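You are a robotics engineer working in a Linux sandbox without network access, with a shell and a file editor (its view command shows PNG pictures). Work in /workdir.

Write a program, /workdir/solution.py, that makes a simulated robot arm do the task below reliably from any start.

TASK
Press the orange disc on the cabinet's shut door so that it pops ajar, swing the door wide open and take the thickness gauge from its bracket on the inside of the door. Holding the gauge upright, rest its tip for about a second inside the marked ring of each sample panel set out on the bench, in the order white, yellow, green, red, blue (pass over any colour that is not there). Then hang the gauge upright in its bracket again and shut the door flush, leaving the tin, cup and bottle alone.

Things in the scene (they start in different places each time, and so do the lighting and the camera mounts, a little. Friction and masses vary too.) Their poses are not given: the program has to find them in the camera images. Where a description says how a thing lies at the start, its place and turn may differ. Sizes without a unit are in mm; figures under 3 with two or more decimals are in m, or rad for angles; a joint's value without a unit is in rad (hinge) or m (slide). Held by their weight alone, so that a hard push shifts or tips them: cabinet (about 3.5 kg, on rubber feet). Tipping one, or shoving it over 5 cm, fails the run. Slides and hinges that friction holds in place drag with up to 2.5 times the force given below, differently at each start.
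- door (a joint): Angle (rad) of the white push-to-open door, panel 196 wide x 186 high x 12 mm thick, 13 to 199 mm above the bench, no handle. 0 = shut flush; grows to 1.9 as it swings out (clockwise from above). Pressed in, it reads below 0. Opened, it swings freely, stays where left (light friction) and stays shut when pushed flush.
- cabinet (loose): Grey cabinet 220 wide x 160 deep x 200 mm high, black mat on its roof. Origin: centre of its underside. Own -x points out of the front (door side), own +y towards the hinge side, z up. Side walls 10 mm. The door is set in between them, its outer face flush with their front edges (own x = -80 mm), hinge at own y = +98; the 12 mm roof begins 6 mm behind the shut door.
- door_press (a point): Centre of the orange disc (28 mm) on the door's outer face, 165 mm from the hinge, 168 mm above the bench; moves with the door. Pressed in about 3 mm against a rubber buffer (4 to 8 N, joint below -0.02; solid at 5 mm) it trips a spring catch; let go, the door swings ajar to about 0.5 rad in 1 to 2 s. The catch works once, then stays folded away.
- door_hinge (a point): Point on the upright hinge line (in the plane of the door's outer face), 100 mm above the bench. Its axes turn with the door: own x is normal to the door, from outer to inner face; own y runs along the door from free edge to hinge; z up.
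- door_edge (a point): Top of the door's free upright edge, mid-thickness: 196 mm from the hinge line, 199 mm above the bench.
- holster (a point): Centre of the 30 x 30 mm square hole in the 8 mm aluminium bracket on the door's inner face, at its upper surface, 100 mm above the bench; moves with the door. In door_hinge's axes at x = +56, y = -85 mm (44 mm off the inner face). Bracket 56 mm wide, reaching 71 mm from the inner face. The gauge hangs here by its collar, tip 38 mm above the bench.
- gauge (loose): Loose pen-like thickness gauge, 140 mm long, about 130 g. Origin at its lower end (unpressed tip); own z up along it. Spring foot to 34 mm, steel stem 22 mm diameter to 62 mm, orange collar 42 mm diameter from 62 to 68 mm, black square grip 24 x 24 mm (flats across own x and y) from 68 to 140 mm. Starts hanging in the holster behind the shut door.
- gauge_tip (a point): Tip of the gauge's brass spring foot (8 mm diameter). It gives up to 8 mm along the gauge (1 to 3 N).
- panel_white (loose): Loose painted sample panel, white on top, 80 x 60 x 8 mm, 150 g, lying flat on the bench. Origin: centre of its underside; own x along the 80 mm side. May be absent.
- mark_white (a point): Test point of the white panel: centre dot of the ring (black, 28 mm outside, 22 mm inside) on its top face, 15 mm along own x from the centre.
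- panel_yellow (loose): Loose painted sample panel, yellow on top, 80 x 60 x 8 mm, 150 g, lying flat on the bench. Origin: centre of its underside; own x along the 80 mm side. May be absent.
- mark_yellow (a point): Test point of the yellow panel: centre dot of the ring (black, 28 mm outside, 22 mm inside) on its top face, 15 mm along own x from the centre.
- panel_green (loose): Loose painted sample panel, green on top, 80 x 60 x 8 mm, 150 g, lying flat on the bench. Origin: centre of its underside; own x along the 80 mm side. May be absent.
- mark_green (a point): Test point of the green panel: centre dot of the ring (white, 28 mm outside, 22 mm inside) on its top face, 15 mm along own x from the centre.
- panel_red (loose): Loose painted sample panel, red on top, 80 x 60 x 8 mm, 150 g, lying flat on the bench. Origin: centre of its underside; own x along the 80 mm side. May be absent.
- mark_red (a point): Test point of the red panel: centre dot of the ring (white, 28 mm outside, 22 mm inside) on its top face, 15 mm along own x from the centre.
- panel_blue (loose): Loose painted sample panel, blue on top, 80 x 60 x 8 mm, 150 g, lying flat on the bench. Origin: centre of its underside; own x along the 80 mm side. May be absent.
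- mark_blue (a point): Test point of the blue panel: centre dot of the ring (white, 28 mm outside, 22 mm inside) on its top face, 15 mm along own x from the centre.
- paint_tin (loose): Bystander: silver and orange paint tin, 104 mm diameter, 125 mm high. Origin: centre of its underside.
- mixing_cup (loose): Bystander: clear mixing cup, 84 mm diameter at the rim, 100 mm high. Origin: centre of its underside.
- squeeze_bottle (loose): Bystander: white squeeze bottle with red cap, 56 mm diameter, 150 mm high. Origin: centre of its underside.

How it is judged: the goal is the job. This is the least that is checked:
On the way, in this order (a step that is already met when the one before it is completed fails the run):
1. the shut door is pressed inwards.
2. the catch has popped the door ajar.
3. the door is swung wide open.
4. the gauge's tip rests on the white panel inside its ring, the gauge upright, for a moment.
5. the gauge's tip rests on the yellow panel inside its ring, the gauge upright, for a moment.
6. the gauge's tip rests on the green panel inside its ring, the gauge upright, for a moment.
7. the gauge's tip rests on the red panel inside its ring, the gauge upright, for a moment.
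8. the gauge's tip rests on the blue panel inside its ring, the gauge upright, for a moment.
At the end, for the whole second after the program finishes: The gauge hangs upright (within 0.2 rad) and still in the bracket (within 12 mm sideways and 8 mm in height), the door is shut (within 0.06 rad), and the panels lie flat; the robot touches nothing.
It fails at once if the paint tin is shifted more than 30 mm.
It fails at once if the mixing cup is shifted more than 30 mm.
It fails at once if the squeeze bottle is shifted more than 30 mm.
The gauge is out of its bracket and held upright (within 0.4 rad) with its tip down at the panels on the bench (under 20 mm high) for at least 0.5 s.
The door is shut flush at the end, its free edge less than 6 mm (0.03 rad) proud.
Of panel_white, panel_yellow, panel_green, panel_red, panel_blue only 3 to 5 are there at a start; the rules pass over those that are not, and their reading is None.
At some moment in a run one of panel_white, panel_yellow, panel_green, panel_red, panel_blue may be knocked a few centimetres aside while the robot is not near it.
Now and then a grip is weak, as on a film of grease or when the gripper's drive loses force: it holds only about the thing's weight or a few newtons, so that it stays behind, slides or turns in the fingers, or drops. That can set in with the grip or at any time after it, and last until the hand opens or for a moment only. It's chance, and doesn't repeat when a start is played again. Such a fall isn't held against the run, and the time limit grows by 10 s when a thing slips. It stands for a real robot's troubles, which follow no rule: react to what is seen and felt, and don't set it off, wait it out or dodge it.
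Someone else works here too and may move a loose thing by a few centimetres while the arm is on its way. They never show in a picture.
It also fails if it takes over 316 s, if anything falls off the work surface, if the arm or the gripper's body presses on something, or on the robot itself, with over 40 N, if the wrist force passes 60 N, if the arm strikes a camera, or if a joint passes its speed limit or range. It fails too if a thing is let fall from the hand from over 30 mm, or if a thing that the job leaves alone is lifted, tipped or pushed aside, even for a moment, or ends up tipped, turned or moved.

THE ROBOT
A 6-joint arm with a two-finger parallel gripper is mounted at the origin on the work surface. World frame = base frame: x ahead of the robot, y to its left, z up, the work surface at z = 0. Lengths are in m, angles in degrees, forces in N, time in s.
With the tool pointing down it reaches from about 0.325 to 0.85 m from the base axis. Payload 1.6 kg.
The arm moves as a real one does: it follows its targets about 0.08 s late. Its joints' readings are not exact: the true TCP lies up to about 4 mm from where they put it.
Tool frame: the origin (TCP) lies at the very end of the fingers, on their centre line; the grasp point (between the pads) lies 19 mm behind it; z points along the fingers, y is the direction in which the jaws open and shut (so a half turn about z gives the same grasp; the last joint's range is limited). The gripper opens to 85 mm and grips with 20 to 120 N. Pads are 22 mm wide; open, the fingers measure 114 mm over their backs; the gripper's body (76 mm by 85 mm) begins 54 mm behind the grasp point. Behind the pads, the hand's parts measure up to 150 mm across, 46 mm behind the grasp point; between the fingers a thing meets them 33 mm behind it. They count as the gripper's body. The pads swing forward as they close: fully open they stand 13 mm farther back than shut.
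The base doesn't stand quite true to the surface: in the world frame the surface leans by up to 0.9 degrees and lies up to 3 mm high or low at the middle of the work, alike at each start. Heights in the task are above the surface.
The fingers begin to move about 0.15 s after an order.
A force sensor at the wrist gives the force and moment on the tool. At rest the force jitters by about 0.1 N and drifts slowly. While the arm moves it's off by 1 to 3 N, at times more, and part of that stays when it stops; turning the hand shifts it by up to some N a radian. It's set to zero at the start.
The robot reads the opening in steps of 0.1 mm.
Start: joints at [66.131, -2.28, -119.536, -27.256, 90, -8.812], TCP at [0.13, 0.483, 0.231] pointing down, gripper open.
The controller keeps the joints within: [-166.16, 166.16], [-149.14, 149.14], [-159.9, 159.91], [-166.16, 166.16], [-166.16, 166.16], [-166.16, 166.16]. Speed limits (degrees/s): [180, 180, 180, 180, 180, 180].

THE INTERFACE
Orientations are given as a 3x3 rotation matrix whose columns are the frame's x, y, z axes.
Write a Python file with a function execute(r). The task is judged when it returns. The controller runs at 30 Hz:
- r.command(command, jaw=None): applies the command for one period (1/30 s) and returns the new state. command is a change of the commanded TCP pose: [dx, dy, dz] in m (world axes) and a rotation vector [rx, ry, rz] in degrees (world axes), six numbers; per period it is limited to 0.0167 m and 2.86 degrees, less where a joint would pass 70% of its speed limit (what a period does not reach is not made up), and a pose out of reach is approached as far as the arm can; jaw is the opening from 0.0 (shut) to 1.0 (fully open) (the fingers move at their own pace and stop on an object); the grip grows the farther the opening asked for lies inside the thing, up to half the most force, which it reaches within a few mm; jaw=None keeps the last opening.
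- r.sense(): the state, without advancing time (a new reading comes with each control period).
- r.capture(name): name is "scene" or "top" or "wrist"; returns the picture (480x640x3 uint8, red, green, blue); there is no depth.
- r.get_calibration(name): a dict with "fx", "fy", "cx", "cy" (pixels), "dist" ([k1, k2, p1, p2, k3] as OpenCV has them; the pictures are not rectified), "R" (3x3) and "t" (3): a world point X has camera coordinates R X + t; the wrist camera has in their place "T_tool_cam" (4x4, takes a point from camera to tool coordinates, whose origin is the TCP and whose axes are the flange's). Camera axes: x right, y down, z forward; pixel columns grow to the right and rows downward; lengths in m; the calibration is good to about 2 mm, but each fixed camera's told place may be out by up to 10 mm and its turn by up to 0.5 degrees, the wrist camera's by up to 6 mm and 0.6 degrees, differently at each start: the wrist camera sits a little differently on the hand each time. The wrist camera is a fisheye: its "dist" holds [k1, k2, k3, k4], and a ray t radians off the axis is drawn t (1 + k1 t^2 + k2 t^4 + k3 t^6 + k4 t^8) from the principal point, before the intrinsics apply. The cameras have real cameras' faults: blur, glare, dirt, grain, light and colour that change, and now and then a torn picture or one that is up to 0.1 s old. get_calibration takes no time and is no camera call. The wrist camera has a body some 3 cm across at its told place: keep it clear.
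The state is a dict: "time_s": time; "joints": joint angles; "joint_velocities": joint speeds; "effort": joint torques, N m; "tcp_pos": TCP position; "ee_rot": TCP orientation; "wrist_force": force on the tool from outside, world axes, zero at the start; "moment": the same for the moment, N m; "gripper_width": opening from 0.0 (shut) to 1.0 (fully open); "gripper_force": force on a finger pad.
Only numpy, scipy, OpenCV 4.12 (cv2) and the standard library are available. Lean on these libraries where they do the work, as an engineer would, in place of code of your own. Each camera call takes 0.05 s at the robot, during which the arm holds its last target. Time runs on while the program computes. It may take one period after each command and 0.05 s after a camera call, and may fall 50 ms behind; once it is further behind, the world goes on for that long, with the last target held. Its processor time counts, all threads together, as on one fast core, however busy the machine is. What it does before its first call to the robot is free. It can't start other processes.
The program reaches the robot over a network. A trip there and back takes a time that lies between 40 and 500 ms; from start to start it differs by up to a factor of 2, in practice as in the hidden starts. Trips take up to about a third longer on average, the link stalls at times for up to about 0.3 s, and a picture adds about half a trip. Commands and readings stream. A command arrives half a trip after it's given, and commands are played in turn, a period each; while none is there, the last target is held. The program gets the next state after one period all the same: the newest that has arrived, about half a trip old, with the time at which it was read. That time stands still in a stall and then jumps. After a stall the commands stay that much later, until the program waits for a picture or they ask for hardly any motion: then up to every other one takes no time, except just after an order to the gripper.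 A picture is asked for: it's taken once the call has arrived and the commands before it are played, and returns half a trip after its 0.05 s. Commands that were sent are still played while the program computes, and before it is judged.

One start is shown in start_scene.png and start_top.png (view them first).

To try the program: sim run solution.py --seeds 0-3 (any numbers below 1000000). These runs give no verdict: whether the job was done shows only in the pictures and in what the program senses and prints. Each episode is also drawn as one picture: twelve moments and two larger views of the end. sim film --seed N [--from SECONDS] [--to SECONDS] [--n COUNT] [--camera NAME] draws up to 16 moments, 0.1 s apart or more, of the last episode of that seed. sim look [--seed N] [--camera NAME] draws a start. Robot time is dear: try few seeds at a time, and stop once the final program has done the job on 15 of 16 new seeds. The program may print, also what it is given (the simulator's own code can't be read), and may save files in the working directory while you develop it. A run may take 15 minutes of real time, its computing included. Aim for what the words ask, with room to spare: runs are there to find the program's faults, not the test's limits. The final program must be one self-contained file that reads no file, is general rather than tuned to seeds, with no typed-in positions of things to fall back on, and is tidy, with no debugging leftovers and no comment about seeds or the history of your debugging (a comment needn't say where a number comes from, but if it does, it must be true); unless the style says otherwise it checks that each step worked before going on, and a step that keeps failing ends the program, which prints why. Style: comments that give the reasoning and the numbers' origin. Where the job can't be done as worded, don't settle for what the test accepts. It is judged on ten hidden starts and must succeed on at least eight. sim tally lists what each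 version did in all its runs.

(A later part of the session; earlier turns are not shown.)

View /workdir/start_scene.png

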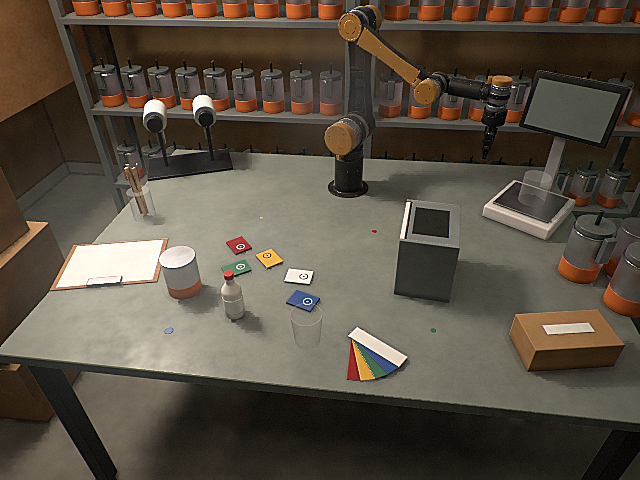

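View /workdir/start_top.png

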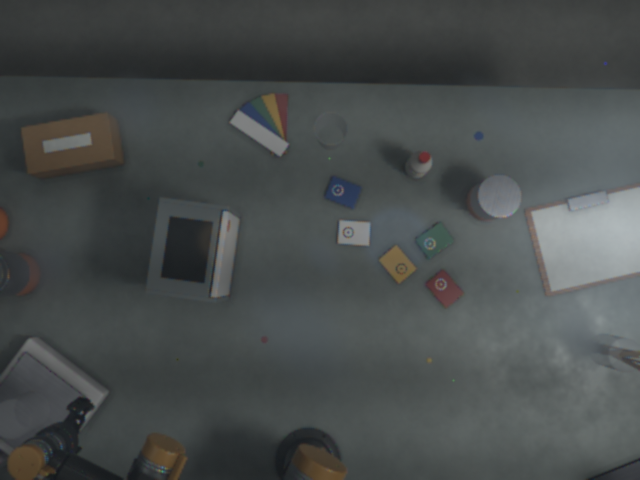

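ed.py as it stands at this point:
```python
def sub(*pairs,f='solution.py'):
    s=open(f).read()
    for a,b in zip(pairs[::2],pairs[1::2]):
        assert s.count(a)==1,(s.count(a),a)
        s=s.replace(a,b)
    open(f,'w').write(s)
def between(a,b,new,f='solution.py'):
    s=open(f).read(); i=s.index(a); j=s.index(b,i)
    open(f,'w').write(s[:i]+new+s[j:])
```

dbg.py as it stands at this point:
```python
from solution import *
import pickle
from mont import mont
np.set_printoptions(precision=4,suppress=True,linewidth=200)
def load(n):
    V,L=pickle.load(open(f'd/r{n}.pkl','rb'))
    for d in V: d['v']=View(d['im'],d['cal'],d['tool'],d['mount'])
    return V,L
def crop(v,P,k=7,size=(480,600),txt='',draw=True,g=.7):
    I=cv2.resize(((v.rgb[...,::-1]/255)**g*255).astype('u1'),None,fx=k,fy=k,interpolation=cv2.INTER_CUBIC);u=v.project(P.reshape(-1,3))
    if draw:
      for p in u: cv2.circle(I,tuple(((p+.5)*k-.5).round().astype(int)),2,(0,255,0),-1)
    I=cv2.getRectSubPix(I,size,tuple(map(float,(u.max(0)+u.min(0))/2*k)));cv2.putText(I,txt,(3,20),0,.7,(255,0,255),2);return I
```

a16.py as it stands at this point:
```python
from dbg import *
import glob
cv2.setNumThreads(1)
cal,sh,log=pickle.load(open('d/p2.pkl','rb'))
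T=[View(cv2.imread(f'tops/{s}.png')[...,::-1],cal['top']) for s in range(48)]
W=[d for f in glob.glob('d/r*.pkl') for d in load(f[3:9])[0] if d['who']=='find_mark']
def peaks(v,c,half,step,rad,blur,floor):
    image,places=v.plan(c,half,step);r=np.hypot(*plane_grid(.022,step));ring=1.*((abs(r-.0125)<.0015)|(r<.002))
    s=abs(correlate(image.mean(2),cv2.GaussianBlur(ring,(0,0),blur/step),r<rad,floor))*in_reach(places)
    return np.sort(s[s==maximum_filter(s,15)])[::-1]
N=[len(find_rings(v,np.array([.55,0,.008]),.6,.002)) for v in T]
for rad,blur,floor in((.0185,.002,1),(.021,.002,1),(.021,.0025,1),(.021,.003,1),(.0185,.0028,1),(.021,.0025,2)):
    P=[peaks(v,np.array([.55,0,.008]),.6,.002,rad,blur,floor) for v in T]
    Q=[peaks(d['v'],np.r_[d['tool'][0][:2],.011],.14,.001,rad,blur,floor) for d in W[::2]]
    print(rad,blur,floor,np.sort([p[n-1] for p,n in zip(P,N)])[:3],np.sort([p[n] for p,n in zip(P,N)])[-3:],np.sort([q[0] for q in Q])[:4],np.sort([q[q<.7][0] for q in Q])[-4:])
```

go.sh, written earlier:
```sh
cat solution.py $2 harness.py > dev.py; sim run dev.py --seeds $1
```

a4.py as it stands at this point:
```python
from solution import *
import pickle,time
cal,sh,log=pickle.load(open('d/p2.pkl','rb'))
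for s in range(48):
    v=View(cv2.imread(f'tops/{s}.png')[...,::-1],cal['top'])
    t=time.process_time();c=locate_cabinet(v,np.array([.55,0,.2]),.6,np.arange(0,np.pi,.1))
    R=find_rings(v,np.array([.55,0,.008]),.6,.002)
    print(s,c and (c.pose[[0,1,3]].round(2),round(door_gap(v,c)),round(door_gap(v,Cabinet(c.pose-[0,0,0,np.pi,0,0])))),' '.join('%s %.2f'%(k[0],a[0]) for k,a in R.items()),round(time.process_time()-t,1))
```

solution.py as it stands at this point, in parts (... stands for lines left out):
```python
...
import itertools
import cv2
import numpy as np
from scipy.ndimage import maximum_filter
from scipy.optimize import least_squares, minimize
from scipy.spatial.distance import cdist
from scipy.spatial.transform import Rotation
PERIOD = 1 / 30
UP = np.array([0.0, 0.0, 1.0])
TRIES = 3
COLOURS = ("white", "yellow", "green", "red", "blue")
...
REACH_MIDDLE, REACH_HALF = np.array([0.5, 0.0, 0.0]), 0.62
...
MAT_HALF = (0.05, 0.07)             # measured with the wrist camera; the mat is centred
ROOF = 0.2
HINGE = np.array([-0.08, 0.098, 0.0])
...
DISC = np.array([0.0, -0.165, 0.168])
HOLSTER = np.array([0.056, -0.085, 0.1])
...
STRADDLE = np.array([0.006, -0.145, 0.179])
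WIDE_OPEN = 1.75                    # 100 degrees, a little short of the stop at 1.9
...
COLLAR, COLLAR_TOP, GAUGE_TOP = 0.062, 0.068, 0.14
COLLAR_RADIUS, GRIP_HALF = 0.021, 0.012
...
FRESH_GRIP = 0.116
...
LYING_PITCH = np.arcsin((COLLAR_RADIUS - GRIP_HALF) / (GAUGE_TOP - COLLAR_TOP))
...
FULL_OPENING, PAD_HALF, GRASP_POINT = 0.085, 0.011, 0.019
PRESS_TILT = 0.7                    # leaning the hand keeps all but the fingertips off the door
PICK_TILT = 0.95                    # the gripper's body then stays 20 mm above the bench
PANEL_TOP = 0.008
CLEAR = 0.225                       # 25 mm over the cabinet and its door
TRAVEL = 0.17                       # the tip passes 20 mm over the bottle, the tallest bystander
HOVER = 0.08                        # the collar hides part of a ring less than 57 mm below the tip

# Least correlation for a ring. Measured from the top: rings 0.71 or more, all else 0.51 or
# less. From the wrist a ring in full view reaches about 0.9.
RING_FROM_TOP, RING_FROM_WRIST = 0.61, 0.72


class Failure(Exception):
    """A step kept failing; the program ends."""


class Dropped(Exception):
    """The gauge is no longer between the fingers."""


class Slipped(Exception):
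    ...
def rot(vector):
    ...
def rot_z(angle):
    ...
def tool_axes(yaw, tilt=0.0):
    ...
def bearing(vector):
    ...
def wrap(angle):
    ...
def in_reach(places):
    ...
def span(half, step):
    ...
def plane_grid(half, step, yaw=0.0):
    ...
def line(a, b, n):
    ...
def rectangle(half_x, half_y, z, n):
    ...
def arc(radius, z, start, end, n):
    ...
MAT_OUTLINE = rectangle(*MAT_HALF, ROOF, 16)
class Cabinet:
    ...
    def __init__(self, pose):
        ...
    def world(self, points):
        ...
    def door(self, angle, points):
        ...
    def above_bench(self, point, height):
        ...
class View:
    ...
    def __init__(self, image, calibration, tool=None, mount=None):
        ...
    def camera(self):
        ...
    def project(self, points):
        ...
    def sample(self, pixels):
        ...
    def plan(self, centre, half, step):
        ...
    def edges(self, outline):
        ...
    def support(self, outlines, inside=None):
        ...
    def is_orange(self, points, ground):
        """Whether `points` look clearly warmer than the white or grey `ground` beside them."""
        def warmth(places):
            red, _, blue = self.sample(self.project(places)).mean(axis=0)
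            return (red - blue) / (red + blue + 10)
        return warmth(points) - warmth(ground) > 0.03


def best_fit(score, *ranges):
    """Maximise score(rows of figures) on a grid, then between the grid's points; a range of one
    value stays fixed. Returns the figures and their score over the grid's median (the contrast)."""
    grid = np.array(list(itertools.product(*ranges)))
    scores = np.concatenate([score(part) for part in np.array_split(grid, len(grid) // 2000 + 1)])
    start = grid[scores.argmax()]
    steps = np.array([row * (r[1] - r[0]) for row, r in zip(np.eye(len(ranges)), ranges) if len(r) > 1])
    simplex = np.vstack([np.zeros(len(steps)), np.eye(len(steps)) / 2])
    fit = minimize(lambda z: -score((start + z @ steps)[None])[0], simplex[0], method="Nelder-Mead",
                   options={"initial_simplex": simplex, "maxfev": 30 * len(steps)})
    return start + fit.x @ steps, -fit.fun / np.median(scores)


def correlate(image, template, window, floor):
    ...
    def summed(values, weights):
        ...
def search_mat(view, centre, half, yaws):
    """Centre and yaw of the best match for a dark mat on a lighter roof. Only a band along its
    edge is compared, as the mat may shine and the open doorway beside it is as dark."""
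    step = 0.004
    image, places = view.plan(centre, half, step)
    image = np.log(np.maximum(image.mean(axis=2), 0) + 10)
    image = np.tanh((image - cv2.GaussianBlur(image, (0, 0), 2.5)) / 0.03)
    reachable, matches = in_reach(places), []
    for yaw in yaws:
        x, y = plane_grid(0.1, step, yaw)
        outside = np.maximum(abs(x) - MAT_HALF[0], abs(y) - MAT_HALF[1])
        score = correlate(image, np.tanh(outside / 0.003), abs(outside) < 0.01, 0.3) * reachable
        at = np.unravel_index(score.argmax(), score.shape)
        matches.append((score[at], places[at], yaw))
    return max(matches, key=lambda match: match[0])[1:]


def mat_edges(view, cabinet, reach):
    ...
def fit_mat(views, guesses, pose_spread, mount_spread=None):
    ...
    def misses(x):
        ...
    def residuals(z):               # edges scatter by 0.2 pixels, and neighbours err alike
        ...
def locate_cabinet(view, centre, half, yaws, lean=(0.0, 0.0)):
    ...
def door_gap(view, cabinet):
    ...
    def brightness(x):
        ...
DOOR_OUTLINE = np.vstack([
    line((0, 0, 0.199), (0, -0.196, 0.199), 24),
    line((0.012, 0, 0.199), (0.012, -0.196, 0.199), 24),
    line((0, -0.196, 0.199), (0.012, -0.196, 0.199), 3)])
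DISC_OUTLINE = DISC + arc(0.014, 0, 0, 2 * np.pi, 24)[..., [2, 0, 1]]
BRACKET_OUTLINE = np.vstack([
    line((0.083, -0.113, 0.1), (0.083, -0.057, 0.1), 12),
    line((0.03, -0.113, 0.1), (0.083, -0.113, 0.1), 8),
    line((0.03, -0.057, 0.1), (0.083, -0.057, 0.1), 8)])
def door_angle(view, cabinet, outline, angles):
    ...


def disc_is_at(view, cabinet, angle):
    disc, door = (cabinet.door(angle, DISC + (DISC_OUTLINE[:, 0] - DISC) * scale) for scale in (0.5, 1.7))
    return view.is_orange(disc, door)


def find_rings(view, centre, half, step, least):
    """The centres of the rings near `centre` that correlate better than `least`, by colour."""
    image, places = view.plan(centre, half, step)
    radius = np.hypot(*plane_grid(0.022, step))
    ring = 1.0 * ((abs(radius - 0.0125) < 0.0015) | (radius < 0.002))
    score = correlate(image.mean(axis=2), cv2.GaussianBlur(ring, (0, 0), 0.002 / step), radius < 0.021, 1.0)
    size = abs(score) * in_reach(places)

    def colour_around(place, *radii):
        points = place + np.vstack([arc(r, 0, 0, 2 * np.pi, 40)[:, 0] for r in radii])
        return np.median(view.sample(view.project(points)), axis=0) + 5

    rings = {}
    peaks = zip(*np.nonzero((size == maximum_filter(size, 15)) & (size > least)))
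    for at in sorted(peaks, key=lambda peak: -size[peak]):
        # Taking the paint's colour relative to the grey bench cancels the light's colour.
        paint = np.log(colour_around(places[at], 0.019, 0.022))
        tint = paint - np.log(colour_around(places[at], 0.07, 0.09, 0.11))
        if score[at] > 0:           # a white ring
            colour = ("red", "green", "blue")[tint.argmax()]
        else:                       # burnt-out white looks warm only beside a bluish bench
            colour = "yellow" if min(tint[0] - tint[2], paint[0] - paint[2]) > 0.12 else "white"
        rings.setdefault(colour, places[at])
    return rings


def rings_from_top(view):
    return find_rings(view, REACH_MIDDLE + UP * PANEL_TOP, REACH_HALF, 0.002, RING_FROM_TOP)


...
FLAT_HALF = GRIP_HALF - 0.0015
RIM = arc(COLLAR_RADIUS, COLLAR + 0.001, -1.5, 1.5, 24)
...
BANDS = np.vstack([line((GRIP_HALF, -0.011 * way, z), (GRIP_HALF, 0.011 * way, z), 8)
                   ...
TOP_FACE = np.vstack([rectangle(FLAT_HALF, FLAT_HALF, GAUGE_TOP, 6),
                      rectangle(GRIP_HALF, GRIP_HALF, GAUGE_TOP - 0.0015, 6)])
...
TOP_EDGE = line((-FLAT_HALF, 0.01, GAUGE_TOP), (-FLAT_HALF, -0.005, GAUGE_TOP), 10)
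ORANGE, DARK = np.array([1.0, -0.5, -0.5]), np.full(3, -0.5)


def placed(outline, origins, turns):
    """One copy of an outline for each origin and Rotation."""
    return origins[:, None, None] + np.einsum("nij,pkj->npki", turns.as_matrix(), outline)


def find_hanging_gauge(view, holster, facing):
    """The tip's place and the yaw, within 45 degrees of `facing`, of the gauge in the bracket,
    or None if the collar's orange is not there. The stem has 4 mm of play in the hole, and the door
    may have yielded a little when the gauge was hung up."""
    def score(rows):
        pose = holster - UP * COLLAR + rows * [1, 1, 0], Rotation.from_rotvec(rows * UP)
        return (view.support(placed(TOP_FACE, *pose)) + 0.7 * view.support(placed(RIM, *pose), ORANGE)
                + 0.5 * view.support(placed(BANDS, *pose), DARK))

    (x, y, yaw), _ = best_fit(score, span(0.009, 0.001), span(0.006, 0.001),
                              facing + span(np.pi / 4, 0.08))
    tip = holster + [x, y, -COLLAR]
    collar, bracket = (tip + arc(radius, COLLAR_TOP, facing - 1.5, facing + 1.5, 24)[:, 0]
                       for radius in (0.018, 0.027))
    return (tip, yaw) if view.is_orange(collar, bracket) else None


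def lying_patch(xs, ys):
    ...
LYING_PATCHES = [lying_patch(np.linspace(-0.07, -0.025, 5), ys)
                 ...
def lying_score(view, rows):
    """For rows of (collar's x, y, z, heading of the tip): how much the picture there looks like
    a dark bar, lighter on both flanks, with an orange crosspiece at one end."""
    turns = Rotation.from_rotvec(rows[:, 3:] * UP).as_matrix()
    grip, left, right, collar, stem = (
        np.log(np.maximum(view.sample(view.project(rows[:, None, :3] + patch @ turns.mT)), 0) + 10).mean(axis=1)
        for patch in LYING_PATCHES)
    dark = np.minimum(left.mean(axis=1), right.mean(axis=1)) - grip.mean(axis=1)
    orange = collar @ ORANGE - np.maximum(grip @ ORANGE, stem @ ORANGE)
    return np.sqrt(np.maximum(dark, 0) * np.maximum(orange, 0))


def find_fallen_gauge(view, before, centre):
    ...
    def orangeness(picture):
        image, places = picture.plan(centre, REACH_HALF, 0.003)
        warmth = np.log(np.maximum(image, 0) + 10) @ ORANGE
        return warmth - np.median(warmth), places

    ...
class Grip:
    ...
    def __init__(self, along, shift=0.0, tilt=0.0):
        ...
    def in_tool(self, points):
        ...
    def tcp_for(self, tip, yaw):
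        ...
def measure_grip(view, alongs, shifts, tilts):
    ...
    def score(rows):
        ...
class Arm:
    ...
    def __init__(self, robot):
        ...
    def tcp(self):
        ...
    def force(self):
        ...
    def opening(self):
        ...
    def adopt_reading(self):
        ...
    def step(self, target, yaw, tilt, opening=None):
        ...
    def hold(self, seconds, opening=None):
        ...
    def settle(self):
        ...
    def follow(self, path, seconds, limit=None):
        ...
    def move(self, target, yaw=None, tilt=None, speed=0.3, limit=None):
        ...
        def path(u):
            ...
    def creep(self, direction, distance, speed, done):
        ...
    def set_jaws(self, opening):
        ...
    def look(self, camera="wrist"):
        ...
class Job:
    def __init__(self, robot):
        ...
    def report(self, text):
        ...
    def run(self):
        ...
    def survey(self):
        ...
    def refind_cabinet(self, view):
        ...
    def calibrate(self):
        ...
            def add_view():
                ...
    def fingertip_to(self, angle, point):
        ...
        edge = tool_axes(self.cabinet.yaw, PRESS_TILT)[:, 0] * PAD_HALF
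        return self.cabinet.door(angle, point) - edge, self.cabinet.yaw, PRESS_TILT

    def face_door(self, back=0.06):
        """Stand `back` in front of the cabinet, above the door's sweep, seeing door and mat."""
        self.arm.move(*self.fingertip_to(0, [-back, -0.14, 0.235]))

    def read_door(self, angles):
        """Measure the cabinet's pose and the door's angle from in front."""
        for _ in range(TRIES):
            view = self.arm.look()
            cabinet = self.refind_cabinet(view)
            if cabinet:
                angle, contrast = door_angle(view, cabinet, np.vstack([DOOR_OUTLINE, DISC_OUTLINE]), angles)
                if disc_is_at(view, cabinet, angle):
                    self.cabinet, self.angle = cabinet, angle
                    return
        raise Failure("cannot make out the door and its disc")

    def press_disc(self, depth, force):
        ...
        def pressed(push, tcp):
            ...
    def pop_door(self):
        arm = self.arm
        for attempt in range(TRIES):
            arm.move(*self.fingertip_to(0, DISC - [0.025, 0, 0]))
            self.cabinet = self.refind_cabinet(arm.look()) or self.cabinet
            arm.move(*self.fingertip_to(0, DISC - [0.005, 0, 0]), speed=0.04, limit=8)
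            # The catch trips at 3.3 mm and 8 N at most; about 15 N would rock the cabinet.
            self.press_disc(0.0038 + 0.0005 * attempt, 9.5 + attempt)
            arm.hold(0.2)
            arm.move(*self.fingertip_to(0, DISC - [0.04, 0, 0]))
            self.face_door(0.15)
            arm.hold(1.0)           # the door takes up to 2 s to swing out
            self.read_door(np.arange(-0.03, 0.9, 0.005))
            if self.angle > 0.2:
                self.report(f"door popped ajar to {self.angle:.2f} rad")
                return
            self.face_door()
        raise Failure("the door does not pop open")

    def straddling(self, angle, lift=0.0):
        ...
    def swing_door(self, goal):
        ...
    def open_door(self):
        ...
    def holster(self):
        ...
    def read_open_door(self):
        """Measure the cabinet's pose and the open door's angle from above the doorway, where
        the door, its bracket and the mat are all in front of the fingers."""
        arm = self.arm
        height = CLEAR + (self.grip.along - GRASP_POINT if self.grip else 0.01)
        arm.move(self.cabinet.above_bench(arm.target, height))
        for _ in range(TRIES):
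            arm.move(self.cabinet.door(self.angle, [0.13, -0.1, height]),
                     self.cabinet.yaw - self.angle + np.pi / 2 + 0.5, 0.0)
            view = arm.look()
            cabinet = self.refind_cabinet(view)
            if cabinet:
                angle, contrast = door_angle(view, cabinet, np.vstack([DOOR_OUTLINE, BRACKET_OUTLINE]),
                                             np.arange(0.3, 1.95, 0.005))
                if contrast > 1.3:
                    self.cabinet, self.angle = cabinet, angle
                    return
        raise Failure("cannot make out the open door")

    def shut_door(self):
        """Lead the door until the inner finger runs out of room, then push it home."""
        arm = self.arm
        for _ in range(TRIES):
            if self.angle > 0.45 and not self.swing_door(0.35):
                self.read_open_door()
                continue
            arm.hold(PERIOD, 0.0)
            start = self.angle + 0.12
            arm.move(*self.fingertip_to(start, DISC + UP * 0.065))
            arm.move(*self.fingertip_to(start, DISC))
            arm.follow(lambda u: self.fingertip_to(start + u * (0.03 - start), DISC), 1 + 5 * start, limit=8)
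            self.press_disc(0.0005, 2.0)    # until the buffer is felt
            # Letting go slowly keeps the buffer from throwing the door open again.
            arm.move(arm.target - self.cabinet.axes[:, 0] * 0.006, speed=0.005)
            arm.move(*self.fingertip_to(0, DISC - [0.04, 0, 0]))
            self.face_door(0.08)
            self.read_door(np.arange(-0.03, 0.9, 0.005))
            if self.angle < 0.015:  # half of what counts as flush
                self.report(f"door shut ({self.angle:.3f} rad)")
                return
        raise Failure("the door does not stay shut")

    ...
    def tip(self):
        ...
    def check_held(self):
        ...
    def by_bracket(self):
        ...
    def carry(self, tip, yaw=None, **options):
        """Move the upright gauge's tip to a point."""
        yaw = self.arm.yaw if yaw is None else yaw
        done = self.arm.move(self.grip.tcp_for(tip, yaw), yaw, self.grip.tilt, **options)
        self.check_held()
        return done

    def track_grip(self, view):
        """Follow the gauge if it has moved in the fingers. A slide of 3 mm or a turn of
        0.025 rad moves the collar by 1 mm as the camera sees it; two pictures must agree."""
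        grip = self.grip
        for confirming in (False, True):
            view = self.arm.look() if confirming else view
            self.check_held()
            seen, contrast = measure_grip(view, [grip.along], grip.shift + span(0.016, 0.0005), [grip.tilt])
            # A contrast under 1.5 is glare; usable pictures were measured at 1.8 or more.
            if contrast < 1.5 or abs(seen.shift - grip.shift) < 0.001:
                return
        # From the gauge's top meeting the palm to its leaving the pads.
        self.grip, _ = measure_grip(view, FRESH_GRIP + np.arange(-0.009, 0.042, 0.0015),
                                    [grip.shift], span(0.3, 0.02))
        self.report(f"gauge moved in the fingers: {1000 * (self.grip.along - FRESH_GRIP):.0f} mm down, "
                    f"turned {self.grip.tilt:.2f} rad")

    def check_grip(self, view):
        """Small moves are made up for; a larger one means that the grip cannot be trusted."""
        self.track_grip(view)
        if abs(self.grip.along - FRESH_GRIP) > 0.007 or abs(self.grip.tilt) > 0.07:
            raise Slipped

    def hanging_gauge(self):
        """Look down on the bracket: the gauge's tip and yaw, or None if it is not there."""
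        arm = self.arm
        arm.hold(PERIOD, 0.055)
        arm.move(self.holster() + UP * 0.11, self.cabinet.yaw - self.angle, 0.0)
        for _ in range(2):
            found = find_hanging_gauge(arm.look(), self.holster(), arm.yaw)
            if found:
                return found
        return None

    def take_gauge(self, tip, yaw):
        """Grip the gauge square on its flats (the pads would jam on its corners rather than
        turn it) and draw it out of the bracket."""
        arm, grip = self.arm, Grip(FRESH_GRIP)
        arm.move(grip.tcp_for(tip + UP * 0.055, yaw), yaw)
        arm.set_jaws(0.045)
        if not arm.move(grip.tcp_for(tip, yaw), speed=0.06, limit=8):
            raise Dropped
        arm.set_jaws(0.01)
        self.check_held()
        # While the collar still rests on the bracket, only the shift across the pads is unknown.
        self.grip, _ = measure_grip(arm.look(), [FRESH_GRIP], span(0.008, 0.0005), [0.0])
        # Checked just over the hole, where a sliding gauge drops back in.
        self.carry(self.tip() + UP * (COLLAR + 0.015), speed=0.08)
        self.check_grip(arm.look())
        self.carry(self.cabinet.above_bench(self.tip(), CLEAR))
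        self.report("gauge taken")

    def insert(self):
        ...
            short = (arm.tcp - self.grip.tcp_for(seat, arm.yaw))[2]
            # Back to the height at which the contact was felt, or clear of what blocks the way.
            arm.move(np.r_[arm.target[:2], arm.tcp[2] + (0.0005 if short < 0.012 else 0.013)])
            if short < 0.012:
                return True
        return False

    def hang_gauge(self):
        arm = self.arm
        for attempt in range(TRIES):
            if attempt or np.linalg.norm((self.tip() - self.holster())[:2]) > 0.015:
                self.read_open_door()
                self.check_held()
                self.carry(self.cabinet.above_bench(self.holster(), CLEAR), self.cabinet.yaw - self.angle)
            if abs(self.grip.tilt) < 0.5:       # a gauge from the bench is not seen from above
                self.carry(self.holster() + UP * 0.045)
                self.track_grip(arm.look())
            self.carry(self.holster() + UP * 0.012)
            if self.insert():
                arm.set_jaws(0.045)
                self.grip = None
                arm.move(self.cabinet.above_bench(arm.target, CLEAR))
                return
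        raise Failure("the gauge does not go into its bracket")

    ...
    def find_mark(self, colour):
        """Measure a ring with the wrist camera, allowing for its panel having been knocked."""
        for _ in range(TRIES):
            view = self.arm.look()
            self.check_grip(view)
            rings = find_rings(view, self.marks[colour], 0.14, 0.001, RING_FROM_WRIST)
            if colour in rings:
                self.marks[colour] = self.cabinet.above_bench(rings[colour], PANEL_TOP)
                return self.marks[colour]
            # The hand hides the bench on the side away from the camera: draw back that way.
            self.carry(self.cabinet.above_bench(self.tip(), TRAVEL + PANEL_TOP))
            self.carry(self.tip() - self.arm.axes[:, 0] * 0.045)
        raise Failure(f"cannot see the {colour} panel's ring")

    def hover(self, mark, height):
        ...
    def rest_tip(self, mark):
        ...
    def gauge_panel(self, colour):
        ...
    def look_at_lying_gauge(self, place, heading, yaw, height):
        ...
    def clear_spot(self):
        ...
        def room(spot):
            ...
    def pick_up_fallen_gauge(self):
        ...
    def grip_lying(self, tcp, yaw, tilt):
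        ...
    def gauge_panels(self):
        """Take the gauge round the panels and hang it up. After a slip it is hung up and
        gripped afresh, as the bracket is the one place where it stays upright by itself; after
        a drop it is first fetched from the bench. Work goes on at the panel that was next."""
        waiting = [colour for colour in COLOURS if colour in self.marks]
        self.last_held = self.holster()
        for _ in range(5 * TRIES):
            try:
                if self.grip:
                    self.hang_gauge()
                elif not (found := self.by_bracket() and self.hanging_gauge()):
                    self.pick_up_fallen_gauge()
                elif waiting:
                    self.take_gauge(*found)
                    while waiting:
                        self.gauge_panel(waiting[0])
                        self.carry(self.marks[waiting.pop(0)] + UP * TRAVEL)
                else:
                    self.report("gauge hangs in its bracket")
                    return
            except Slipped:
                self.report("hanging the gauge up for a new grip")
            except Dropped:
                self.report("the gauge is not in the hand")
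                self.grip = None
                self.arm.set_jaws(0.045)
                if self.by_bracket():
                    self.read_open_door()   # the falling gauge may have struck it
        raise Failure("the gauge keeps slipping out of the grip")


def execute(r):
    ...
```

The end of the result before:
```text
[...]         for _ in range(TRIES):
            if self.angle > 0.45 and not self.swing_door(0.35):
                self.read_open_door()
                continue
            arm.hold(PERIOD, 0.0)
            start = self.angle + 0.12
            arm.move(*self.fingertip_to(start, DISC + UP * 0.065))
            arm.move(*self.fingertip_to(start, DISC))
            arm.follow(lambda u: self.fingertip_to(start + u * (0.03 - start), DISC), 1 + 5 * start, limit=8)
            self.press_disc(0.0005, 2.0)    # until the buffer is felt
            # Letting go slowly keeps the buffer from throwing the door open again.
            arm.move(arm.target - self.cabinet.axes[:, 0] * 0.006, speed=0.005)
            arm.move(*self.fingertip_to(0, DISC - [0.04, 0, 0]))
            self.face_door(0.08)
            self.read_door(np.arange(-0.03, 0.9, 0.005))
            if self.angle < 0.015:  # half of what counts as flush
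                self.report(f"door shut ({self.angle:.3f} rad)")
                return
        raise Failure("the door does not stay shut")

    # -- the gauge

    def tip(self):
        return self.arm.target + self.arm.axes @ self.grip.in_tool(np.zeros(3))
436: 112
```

```bash
cd /workdir; python - <<'E'
from ed import *
s=open('solution.py').read().replace('self.read_door(np.arange(-0.03, 0.9, 0.005))','self.read_door()');open('solution.py','w').write(s)
sub('def read_door(self, angles):','def read_door(self):',
'''angle, contrast = door_angle(view, cabinet, np.vstack([DOOR_OUTLINE, DISC_OUTLINE]), angles)''',
'''angle, _ = door_angle(view, cabinet, np.vstack([DOOR_OUTLINE, DISC_OUTLINE]),
                                      np.arange(-0.03, 0.9, 0.005))''',
'''the door's angle from in front."""''','''the angle of the shut or ajar door from in front."""''',
'''                if contrast > 1.3:
''','''                if contrast > 1.3:      # an edge that is not there scores about 1
''',
'''    grip, left, right, collar, stem = (
        np.log(np.maximum(view.sample(view.project(rows[:, None, :3] + patch @ turns.mT)), 0) + 10).mean(axis=1)
        for patch in LYING_PATCHES)
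''','''    grip, left, right, collar, stem = (
        log_light(view.sample(view.project(rows[:, None, :3] + patch @ turns.mT))).mean(axis=1)
        for patch in LYING_PATCHES)
''','np.log(np.maximum(image, 0) + 10) @ ORANGE','log_light(image) @ ORANGE','np.log(np.maximum(image.mean(axis=2), 0) + 10)','log_light(image.mean(axis=2))',
'''def best_fit(''','''def log_light(colours):
    """Differences of this do not depend on the exposure; the offset quiets the grain in black."""
    return np.log(np.maximum(colours, 0) + 10)


def best_fit(''',
'''                self.carry(self.holster() + UP * 0.045)
''','''                hole = self.holster()
                self.carry(np.r_[hole[:2], min(self.tip()[2], hole[2] + 0.045)])
''','''        return warmth(points) - warmth(ground) > 0.03
''','''        # Measured: 0.05 in a burnt-out picture, mostly 0.2, and 0.003 with nothing there.
        return warmth(points) - warmth(ground) > 0.03
''')
E
sim run solution.py --seeds 0,9,100-103
```

```text
seed 0: ran (81.0 s, 3.05 s of it while the program computed)
  peaks (forces smoothed over 0.04 s; joint_speed as a share of its limit): {'wrist_N': 12.95, 'joint_speed': 0.51}; upsets: ['panel_yellow knocked at 42.9 s']
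  printed:
      1.0 s  panels: yellow, green, blue
     15.8 s  wrist camera calibrated, cabinet located
     26.6 s  door popped ajar to 0.50 rad
     42.0 s  door open to 1.73 rad
     50.9 s  the gauge is not in the hand
     65.1 s  gauge taken
     69.5 s  gauge moved in the fingers: 5 mm down, turned 0.01 rad
     79.3 s  stopped: cannot see the yellow panel's ring
seed 9: ran (140.84 s, 3.57 s of it while the program computed)
  peaks (forces smoothed over 0.04 s; joint_speed as a share of its limit): {'wrist_N': 9.75, 'joint_speed': 0.5}; upsets: ['panel_red knocked at 35.2 s', 'panel_white was moved 22 mm at 55.3 s']
  printed:
      0.8 s  panels: white, yellow, green, red
     14.8 s  wrist camera calibrated, cabinet located
     25.8 s  door popped ajar to 0.51 rad
     40.9 s  door open to 1.73 rad
     50.7 s  gauge taken
     64.0 s  white panel gauged
     75.7 s  yellow panel gauged
     86.0 s  green panel gauged
     98.6 s  red panel gauged
    116.6 s  gauge hangs in its bracket
    139.4 s  door shut (0.006 rad)
    139.4 s  done
seed 100: ran (149.68 s, 2.29 s of it while the program computed)
  peaks (forces smoothed over 0.04 s; joint_speed as a share of its limit): {'wrist_N': 10.74, 'joint_speed': 0.5}; upsets: ['panel_blue knocked at 7.1 s']
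  printed:
      0.9 s  panels: white, yellow, green, red, blue
     15.3 s  wrist camera calibrated, cabinet located
     26.0 s  door popped ajar to 0.51 rad
     41.1 s  door open to 1.75 rad
     51.3 s  gauge taken
     62.9 s  white panel gauged
     73.4 s  yellow panel gauged
     85.5 s  green panel gauged
     96.5 s  red panel gauged
    107.8 s  blue panel gauged
    125.5 s  gauge hangs in its bracket
    148.2 s  door shut (0.006 rad)
    148.2 s  done
seed 101: ran (184.17 s, 3.68 s of it while the program computed)
  peaks (forces smoothed over 0.04 s; joint_speed as a share of its limit): {'wrist_N': 9.95, 'joint_speed': 0.5}; upsets: ['panel_white knocked at 26.4 s']
  printed:
      1.2 s  panels: white, green, red, blue
     16.6 s  wrist camera calibrated, cabinet located
     27.5 s  door popped ajar to 0.50 rad
     43.0 s  door open to 1.74 rad
     53.4 s  gauge taken
     66.2 s  gauge moved in the fingers: -0 mm down, turned -0.04 rad
     66.2 s  white panel gauged
     77.8 s  gauge moved in the fingers: 0 mm down, turned -0.07 rad
     77.8 s  green panel gauged
     89.1 s  red panel gauged
    100.7 s  gauge moved in the fingers: -0 mm down, turned -0.11 rad
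    100.7 s  hanging the gauge up for a new grip
    110.1 s  gauge moved in the fingers: 0 mm down, turned -0.07 rad
    127.4 s  gauge taken
    139.9 s  blue panel gauged
    159.0 s  gauge hangs in its bracket
    182.7 s  door shut (0.003 rad)
    182.7 s  done
seed 102: ran (151.94 s, 2.38 s of it while the program computed)
  peaks (forces smoothed over 0.04 s; joint_speed as a share of its limit): {'wrist_N': 9.77, 'joint_speed': 0.5}; upsets: ['panel_green knocked at 9.4 s', 'panel_white was moved 26 mm at 54.0 s']
  printed:
      0.8 s  panels: white, yellow, green, red, blue
     15.2 s  wrist camera calibrated, cabinet located
     25.5 s  door popped ajar to 0.51 rad
     40.6 s  door open to 1.73 rad
     50.5 s  gauge taken
     65.2 s  white panel gauged
     75.7 s  yellow panel gauged
     86.5 s  green panel gauged
     98.5 s  red panel gauged
    109.6 s  blue panel gauged
    127.4 s  gauge hangs in its bracket
    150.5 s  door shut (0.004 rad)
    150.5 s  done
seed 103: ran (135.25 s, 1.97 s of it while the program computed)
  peaks (forces smoothed over 0.04 s; joint_speed as a share of its limit): {'wrist_N': 10.13, 'joint_speed': 0.52}; upsets: ['panel_green knocked at 20.3 s', 'panel_white was moved 18 mm at 52.7 s']
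  printed:
      0.8 s  panels: white, yellow, green, blue
     13.5 s  wrist camera calibrated, cabinet located
     23.8 s  door popped ajar to 0.51 rad
     38.6 s  door open to 1.73 rad
     48.3 s  gauge taken
     61.0 s  white panel gauged
     71.7 s  yellow panel gauged
     82.2 s  green panel gauged
     93.2 s  blue panel gauged
    111.2 s  gauge hangs in its bracket
    133.7 s  door shut (0.005 rad)
    133.7 s  done
seed 0 drawn, picture: /workdir/pics/film_20_0.png
seed 9 drawn, picture: /workdir/pics/film_20_9.png
seed 100 drawn, picture: /workdir/pics/film_20_100.png
seed 101 drawn, picture: /workdir/pics/film_20_101.png
seed 102 drawn, picture: /workdir/pics/film_20_102.png
seed 103 drawn, picture: /workdir/pics/film_20_103.png
6 run
```

```bash
cd /workdir; sim film --seed 0 --from 46 --to 52 --n 8 --camera wrist; bash go.sh 0; python - <<'E'
from dbg import *
V,L=load('113538');ims=[]
for d in V:
    if d['who'] in('take_gauge','track_grip','find_mark','hanging_gauge','hang_gauge') and len(ims)<15:
        t=''
        if d['who']!='hanging_gauge':
            g,k=measure_grip(d['v'],[.116],span(.016,.0005),[0]);t='%.1f %.1f'%(g.shift*1e3,k)
        I=cv2.resize(d['im'][160:320,250:370,::-1],None,fx=3.2,fy=3.2,interpolation=cv2.INTER_CUBIC);cv2.putText(I,'%.0f %s %s'%(d['t'],d['who'][:6],t),(3,20),0,.7,(255,0,255),2);ims.append(I)
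mont(ims,'t.png',5)
E
```

View /workdir/t.png

```text
picture: /workdir/pics/part_3_0.png
seed 0: ran (60.88 s, 1.97 s of it while the program computed)
  peaks (forces smoothed over 0.04 s; joint_speed as a share of its limit): {'wrist_N': 12.94, 'joint_speed': 0.51}; upsets: ['panel_yellow knocked at 42.9 s']
  printed:
      1.0 s  panels: yellow, green, blue
     15.3 s  wrist camera calibrated, cabinet located
    FORCE 23.1 [-8.  -9.2  5.5] ['execute1151', 'execute1124', 'run640', 'pop_door739']
    FORCE 23.4 [-8.3 -9.4  5.3] ['execute1124', 'run640', 'pop_door740', 'move582']
     26.0 s  door popped ajar to 0.51 rad
     41.4 s  door open to 1.71 rad
     51.5 s  gauge taken
     59.4 s  stopped: cannot see the yellow panel's ring
    saved d/r113538.pkl joints [ -31.  -32. -144.  -79.   85.  -86.] [ 66.  23. -86.  -7. 130. 140.]
seed 0 drawn, picture: /workdir/pics/film_21_0.png
1 run
```

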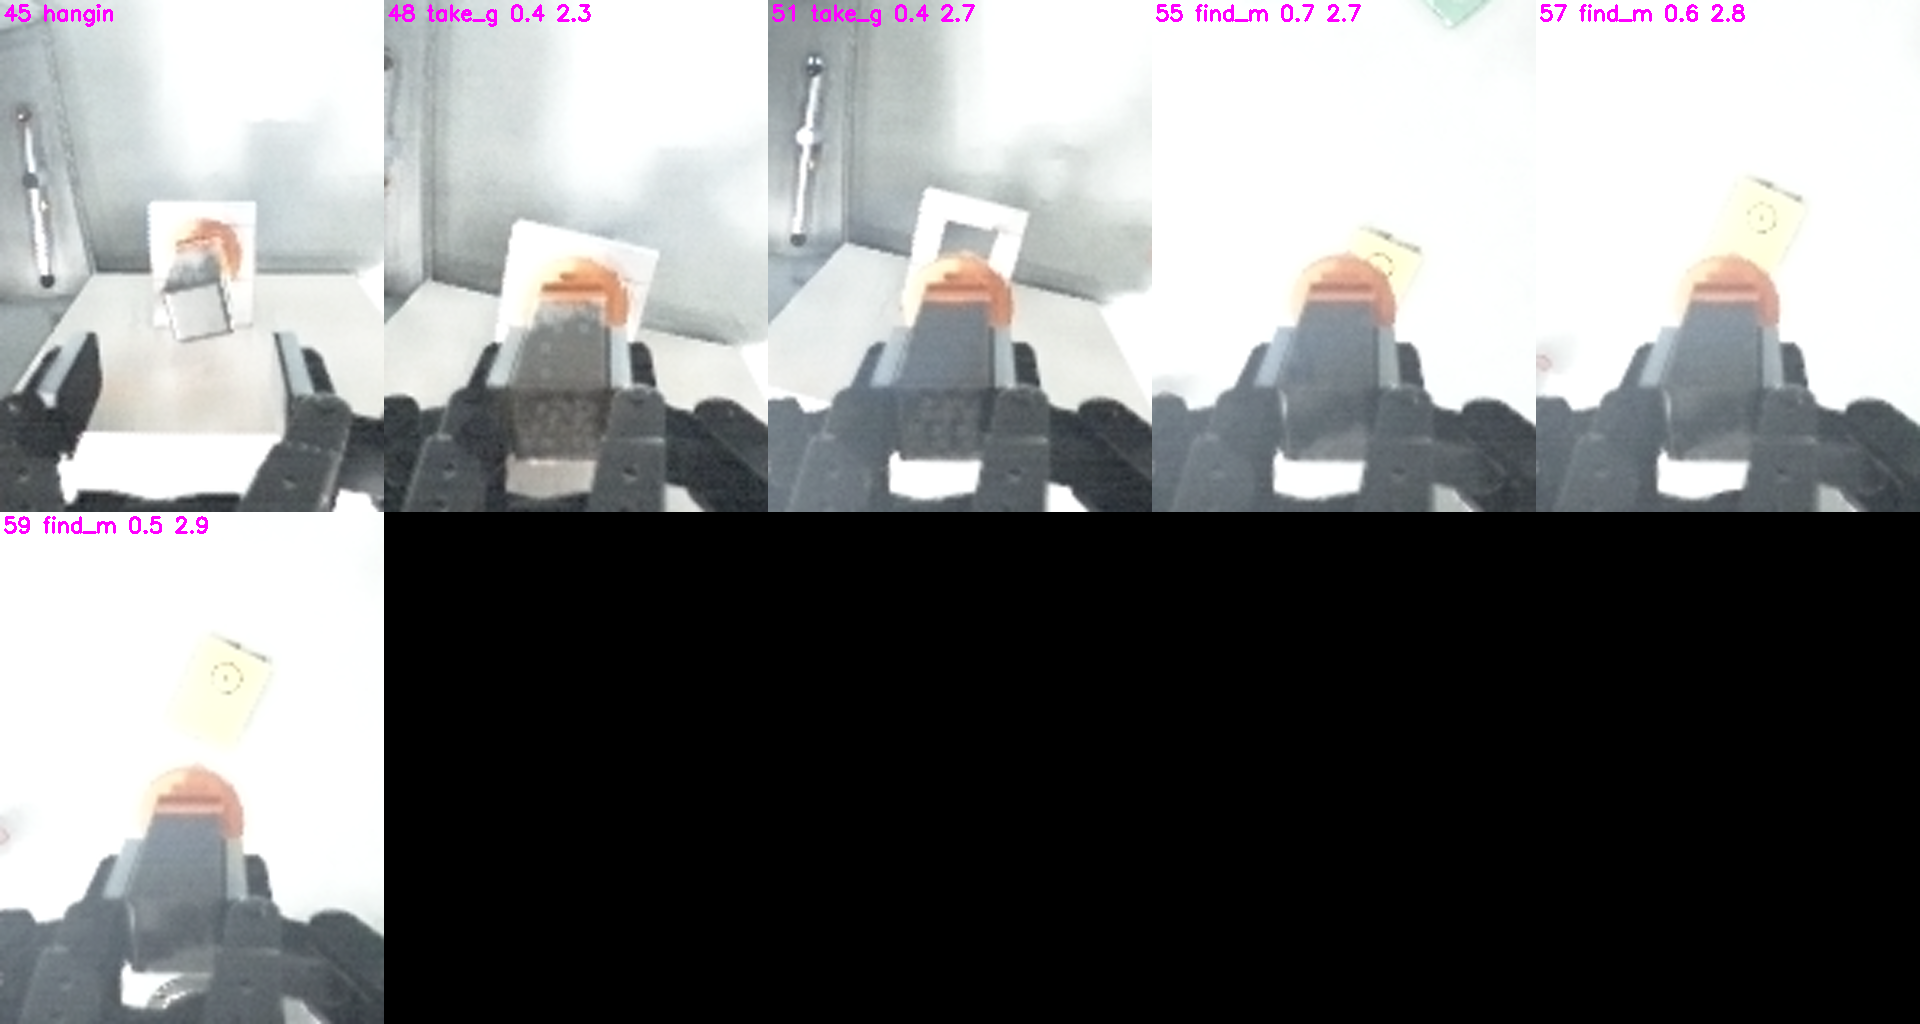

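```bash
cd /workdir; cat > a16.py <<'E'
from dbg import *
import glob
cv2.setNumThreads(1)
B=[d for d in load('113538')[0] if d['who']=='find_mark'][1:]
W=[d for f in glob.glob('d/r*.pkl') for d in load(f[3:9])[0] if d['who']=='find_mark' and '113538' not in f]
cal,sh,log=pickle.load(open('d/p1.pkl','rb'));m=np.array([0.0032,-0.0024,0.0035,-0.0071,0.0027,-0.0031])
B+=[dict(v=View(im,cal['wrist'],(s['tcp_pos'],s['ee_rot']),m),c=np.array([.441,-.15,.011])) for t,c,im,s in sh if t.startswith('pan')]
def peaks(v,c,half,step,rad,blur,pre,floor):
    image,places=v.plan(c,half,step);r=np.hypot(*plane_grid(.022,step));ring=1.*((abs(r-.0125)<.0015)|(r<.002));g=image.mean(2)
    if pre:g=cv2.GaussianBlur(g,(0,0),pre)
    s=abs(correlate(g,cv2.GaussianBlur(ring,(0,0),blur/step),r<rad,floor))*in_reach(places)
    return np.sort(s[s==maximum_filter(s,15)])[::-1]
for P in((.021,.002,0,1),(.021,.0015,0,.5),(.018,.0015,0,.5),(.018,.002,1.2,.5),(.02,.002,1.2,.5),(.02,.002,1.2,.3),(.02,.0025,1.8,.3)):
    Q=[peaks(d['v'],np.r_[d['tool'][0][:2],.011],.14,.001,*P) for d in W]
    print(P,np.array([peaks(d['v'],d.get('c',np.array([.41,-.16,.011])),.05,.001,*P)[0] for d in B]).round(2),np.sort([q[0] for q in Q])[:4].round(2),np.sort([q[q<.72][0] for q in Q])[::-1][:30:3].round(2))
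print([find_rings(d['v'],np.array([.41,-.16,.011]),.07,.001,.5) for d in B])
E
python a16.py
```

```text
(0.021, 0.002, 0, 1) [0.68 0.73 0.73 0.86 0.86 0.87] [0.42 0.61 0.78 0.81] [0.72 0.68 0.61 0.49 0.47 0.46 0.45 0.44 0.44 0.43]
(0.021, 0.0015, 0, 0.5) [0.69 0.74 0.73 0.9  0.9  0.91] [0.38 0.64 0.78 0.82] [0.71 0.66 0.61 0.45 0.44 0.43 0.42 0.42 0.4  0.4 ]
(0.018, 0.0015, 0, 0.5) [0.63 0.68 0.64 0.88 0.88 0.9 ] [0.39 0.8  0.85 0.86] [0.7  0.6  0.42 0.41 0.39 0.39 0.38 0.38 0.37 0.35]
(0.018, 0.002, 1.2, 0.5) [0.57 0.63 0.6  0.88 0.86 0.88] [0.38 0.75 0.83 0.84] [0.72 0.67 0.58 0.43 0.43 0.42 0.4  0.4  0.39 0.38]
(0.02, 0.002, 1.2, 0.5) [0.61 0.68 0.7  0.9  0.88 0.9 ] [0.42 0.63 0.77 0.78] [0.71 0.68 0.66 0.59 0.47 0.46 0.45 0.44 0.43 0.42]
(0.02, 0.002, 1.2, 0.3) [0.61 0.69 0.7  0.9  0.88 0.9 ] [0.42 0.63 0.77 0.78] [0.71 0.68 0.66 0.59 0.48 0.46 0.45 0.44 0.44 0.43]
(0.02, 0.0025, 1.8, 0.3) [0.54 0.63 0.68 0.9  0.86 0.88] [0.45 0.56 0.73 0.74] [0.71 0.67 0.63 0.58 0.56 0.49 0.48 0.47 0.47 0.46]
[{'white': array([ 0.375, -0.141,  0.011])}, {'white': array([ 0.376, -0.141,  0.011])}, {'yellow': array([ 0.442, -0.15 ,  0.011])}, {'yellow': array([ 0.44 , -0.15 ,  0.011])}, {'yellow': array([ 0.44 , -0.151,  0.011])}, {'yellow': array([ 0.44 , -0.151,  0.011])}]
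```

```bash
cd /workdir; python - <<'E'
from ed import *
between('# Least correlation for a ring','\n\nclass Failure','''# Least correlation for a ring. Measured: rings in full view reach 0.9 from the wrist, 0.7 or
# more from the top and 0.68 in a burnt-out picture; other things reach about 0.5.
RING_MATCH = 0.6
''')
sub('def find_rings(view, centre, half, step, least):','def find_rings(view, centre, half, step):',
'''"""The centres of the rings near `centre` that correlate better than `least`, by colour."""''','''"""(Panel's colour, place) of the rings near `centre`, the clearest last."""''',
'    rings = {}\n','    rings = []\n','(size > least)','(size > RING_MATCH)','key=lambda peak: -size[peak]','key=lambda peak: size[peak]',
'rings.setdefault(colour, places[at])','rings.append((colour, places[at]))',
'''    return find_rings(view, REACH_MIDDLE + UP * PANEL_TOP, REACH_HALF, 0.002, RING_FROM_TOP)
''','''    return dict(find_rings(view, REACH_MIDDLE + UP * PANEL_TOP, REACH_HALF, 0.002))


def pick_ring(rings, colour, marks):
    """The place of the ring that belongs to the panel of this colour, or None. From close by,
    glare can bleach yellow to white, so those two are also told apart by where they last lay."""
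    twin = {"white": "yellow", "yellow": "white"}.get(colour)
    choices = []
    for seen, place in rings:
        to_own = np.linalg.norm((place - marks[colour])[:2])
        to_twin = np.linalg.norm((place - marks[twin])[:2]) if twin in marks else np.inf
        # Two panels' rings are at least 50 mm apart.
        if (seen == colour and to_twin > 0.025) or (seen == twin and to_twin > to_own):
            choices.append((seen != colour, to_own, place))
    return min(choices, key=lambda choice: choice[:2])[2] if choices else None
''','''            rings = find_rings(view, self.marks[colour], 0.14, 0.001, RING_FROM_WRIST)
            if colour in rings:
                self.marks[colour] = self.cabinet.above_bench(rings[colour], PANEL_TOP)
''','''            place = pick_ring(find_rings(view, self.marks[colour], 0.14, 0.001), colour, self.marks)
            if place is not None:
                self.marks[colour] = self.cabinet.above_bench(place, PANEL_TOP)
''')
E
cat > a17.py <<'E'
from dbg import *
import glob
cv2.setNumThreads(1)
cal,sh,log=pickle.load(open('d/p2.pkl','rb'))
print([''.join(sorted(k[0] for k in rings_from_top(View(cv2.imread(f'tops/{s}.png')[...,::-1],cal['top'])))) for s in range(48)])
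for f in glob.glob('d/r*.pkl'):
    o=[]
    for d in load(f[3:9])[0]:
        if d['who']=='find_mark':
            c=min(d['marks'],key=lambda k:np.linalg.norm((d['marks'][k]-d['tool'][0])[:2]));R=find_rings(d['v'],d['marks'][c],.14,.001);p=pick_ring(R,c,d['marks'])
            o.append('%s:%s%s'%(c[0],''.join(r[0][0] for r in R),None if p is None else round(np.linalg.norm(p-d['marks'][c])*1e3)))
    print(f,*o)
E
python a17.py; sim run solution.py --seeds 0
```

```text
['bgy', 'bgrw', 'bgwy', 'bgrw', 'bgrwy', 'bgy', 'bgrwy', 'bgy', 'bgrw', 'grwy', 'bgry', 'bgw', 'bgrwy', 'bgwy', 'bgrw', 'rwy', 'bgwy', 'bgrwy', 'grwy', 'bgwy', 'brw', 'bgrw', 'bgw', 'brwy', 'bgrwy', 'bgrw', 'grwy', 'bwy', 'bgrw', 'brw', 'bgwy', 'grwy', 'bgrwy', 'bgwy', 'bgw', 'bgry', 'bry', 'brwy', 'bgry', 'gwy', 'bgrwy', 'bgwy', 'bgrwy', 'bgrwy', 'brw', 'bgrwy', 'bgrwy', 'grwy']
d/r830631.pkl
d/r877551.pkl w:wb34 w:wb1 w:wb0 g:g10 g:g1 g:g0 r:r11 r:r1 r:r0 b:b80 b:b1 b:b0
d/r011664.pkl y:y3 y:y1 y:y1 g:g55 g:g0 g:g0 b:yb3 b:yb1 b:yb1
d/r426061.pkl w:wr18 w:wr1 w:wr1 g:wg18 g:g1 g:g1 r:r50 r:r1 r:r1 b:b18 b:b1 b:b0
d/r113538.pkl y:None y:w66 y:w66
d/r513522.pkl w:w12 w:w15 w:gw15 w:w1 w:w0 g:wg9 g:wg0 g:wg0 r:r11 r:r1 r:r0 b:b82 b:b2 b:b0
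d/r249617.pkl
d/r527823.pkl w:w3 w:w19 w:w0 y:y5 y:y1 y:y0 g:g6 g:g1 g:g0 b:yb46 b:b1 b:b0
d/r509636.pkl y:yg4 y:yg1 y:yg1 g:yg6 g:yg1 g:yg0 b:None
d/r829354.pkl w:w14 w:w1 w:w0 g:g14 g:bg2 g:bg1 b:gb69 b:b2 b:gb0
seed 0: ran (132.62 s, 3.13 s of it while the program computed)
  peaks (forces smoothed over 0.04 s; joint_speed as a share of its limit): {'wrist_N': 12.69, 'joint_speed': 0.51}; upsets: ['panel_yellow knocked at 42.9 s']
  printed:
      1.0 s  panels: yellow, green, blue
     15.7 s  wrist camera calibrated, cabinet located
     26.6 s  door popped ajar to 0.51 rad
     42.0 s  door open to 1.73 rad
     52.3 s  gauge taken
     66.7 s  yellow panel gauged
     78.1 s  green panel gauged
     89.2 s  blue panel gauged
    108.0 s  gauge hangs in its bracket
    131.1 s  door shut (0.003 rad)
    131.1 s  done
seed 0 drawn, picture: /workdir/pics/film_22_0.png
1 run
```

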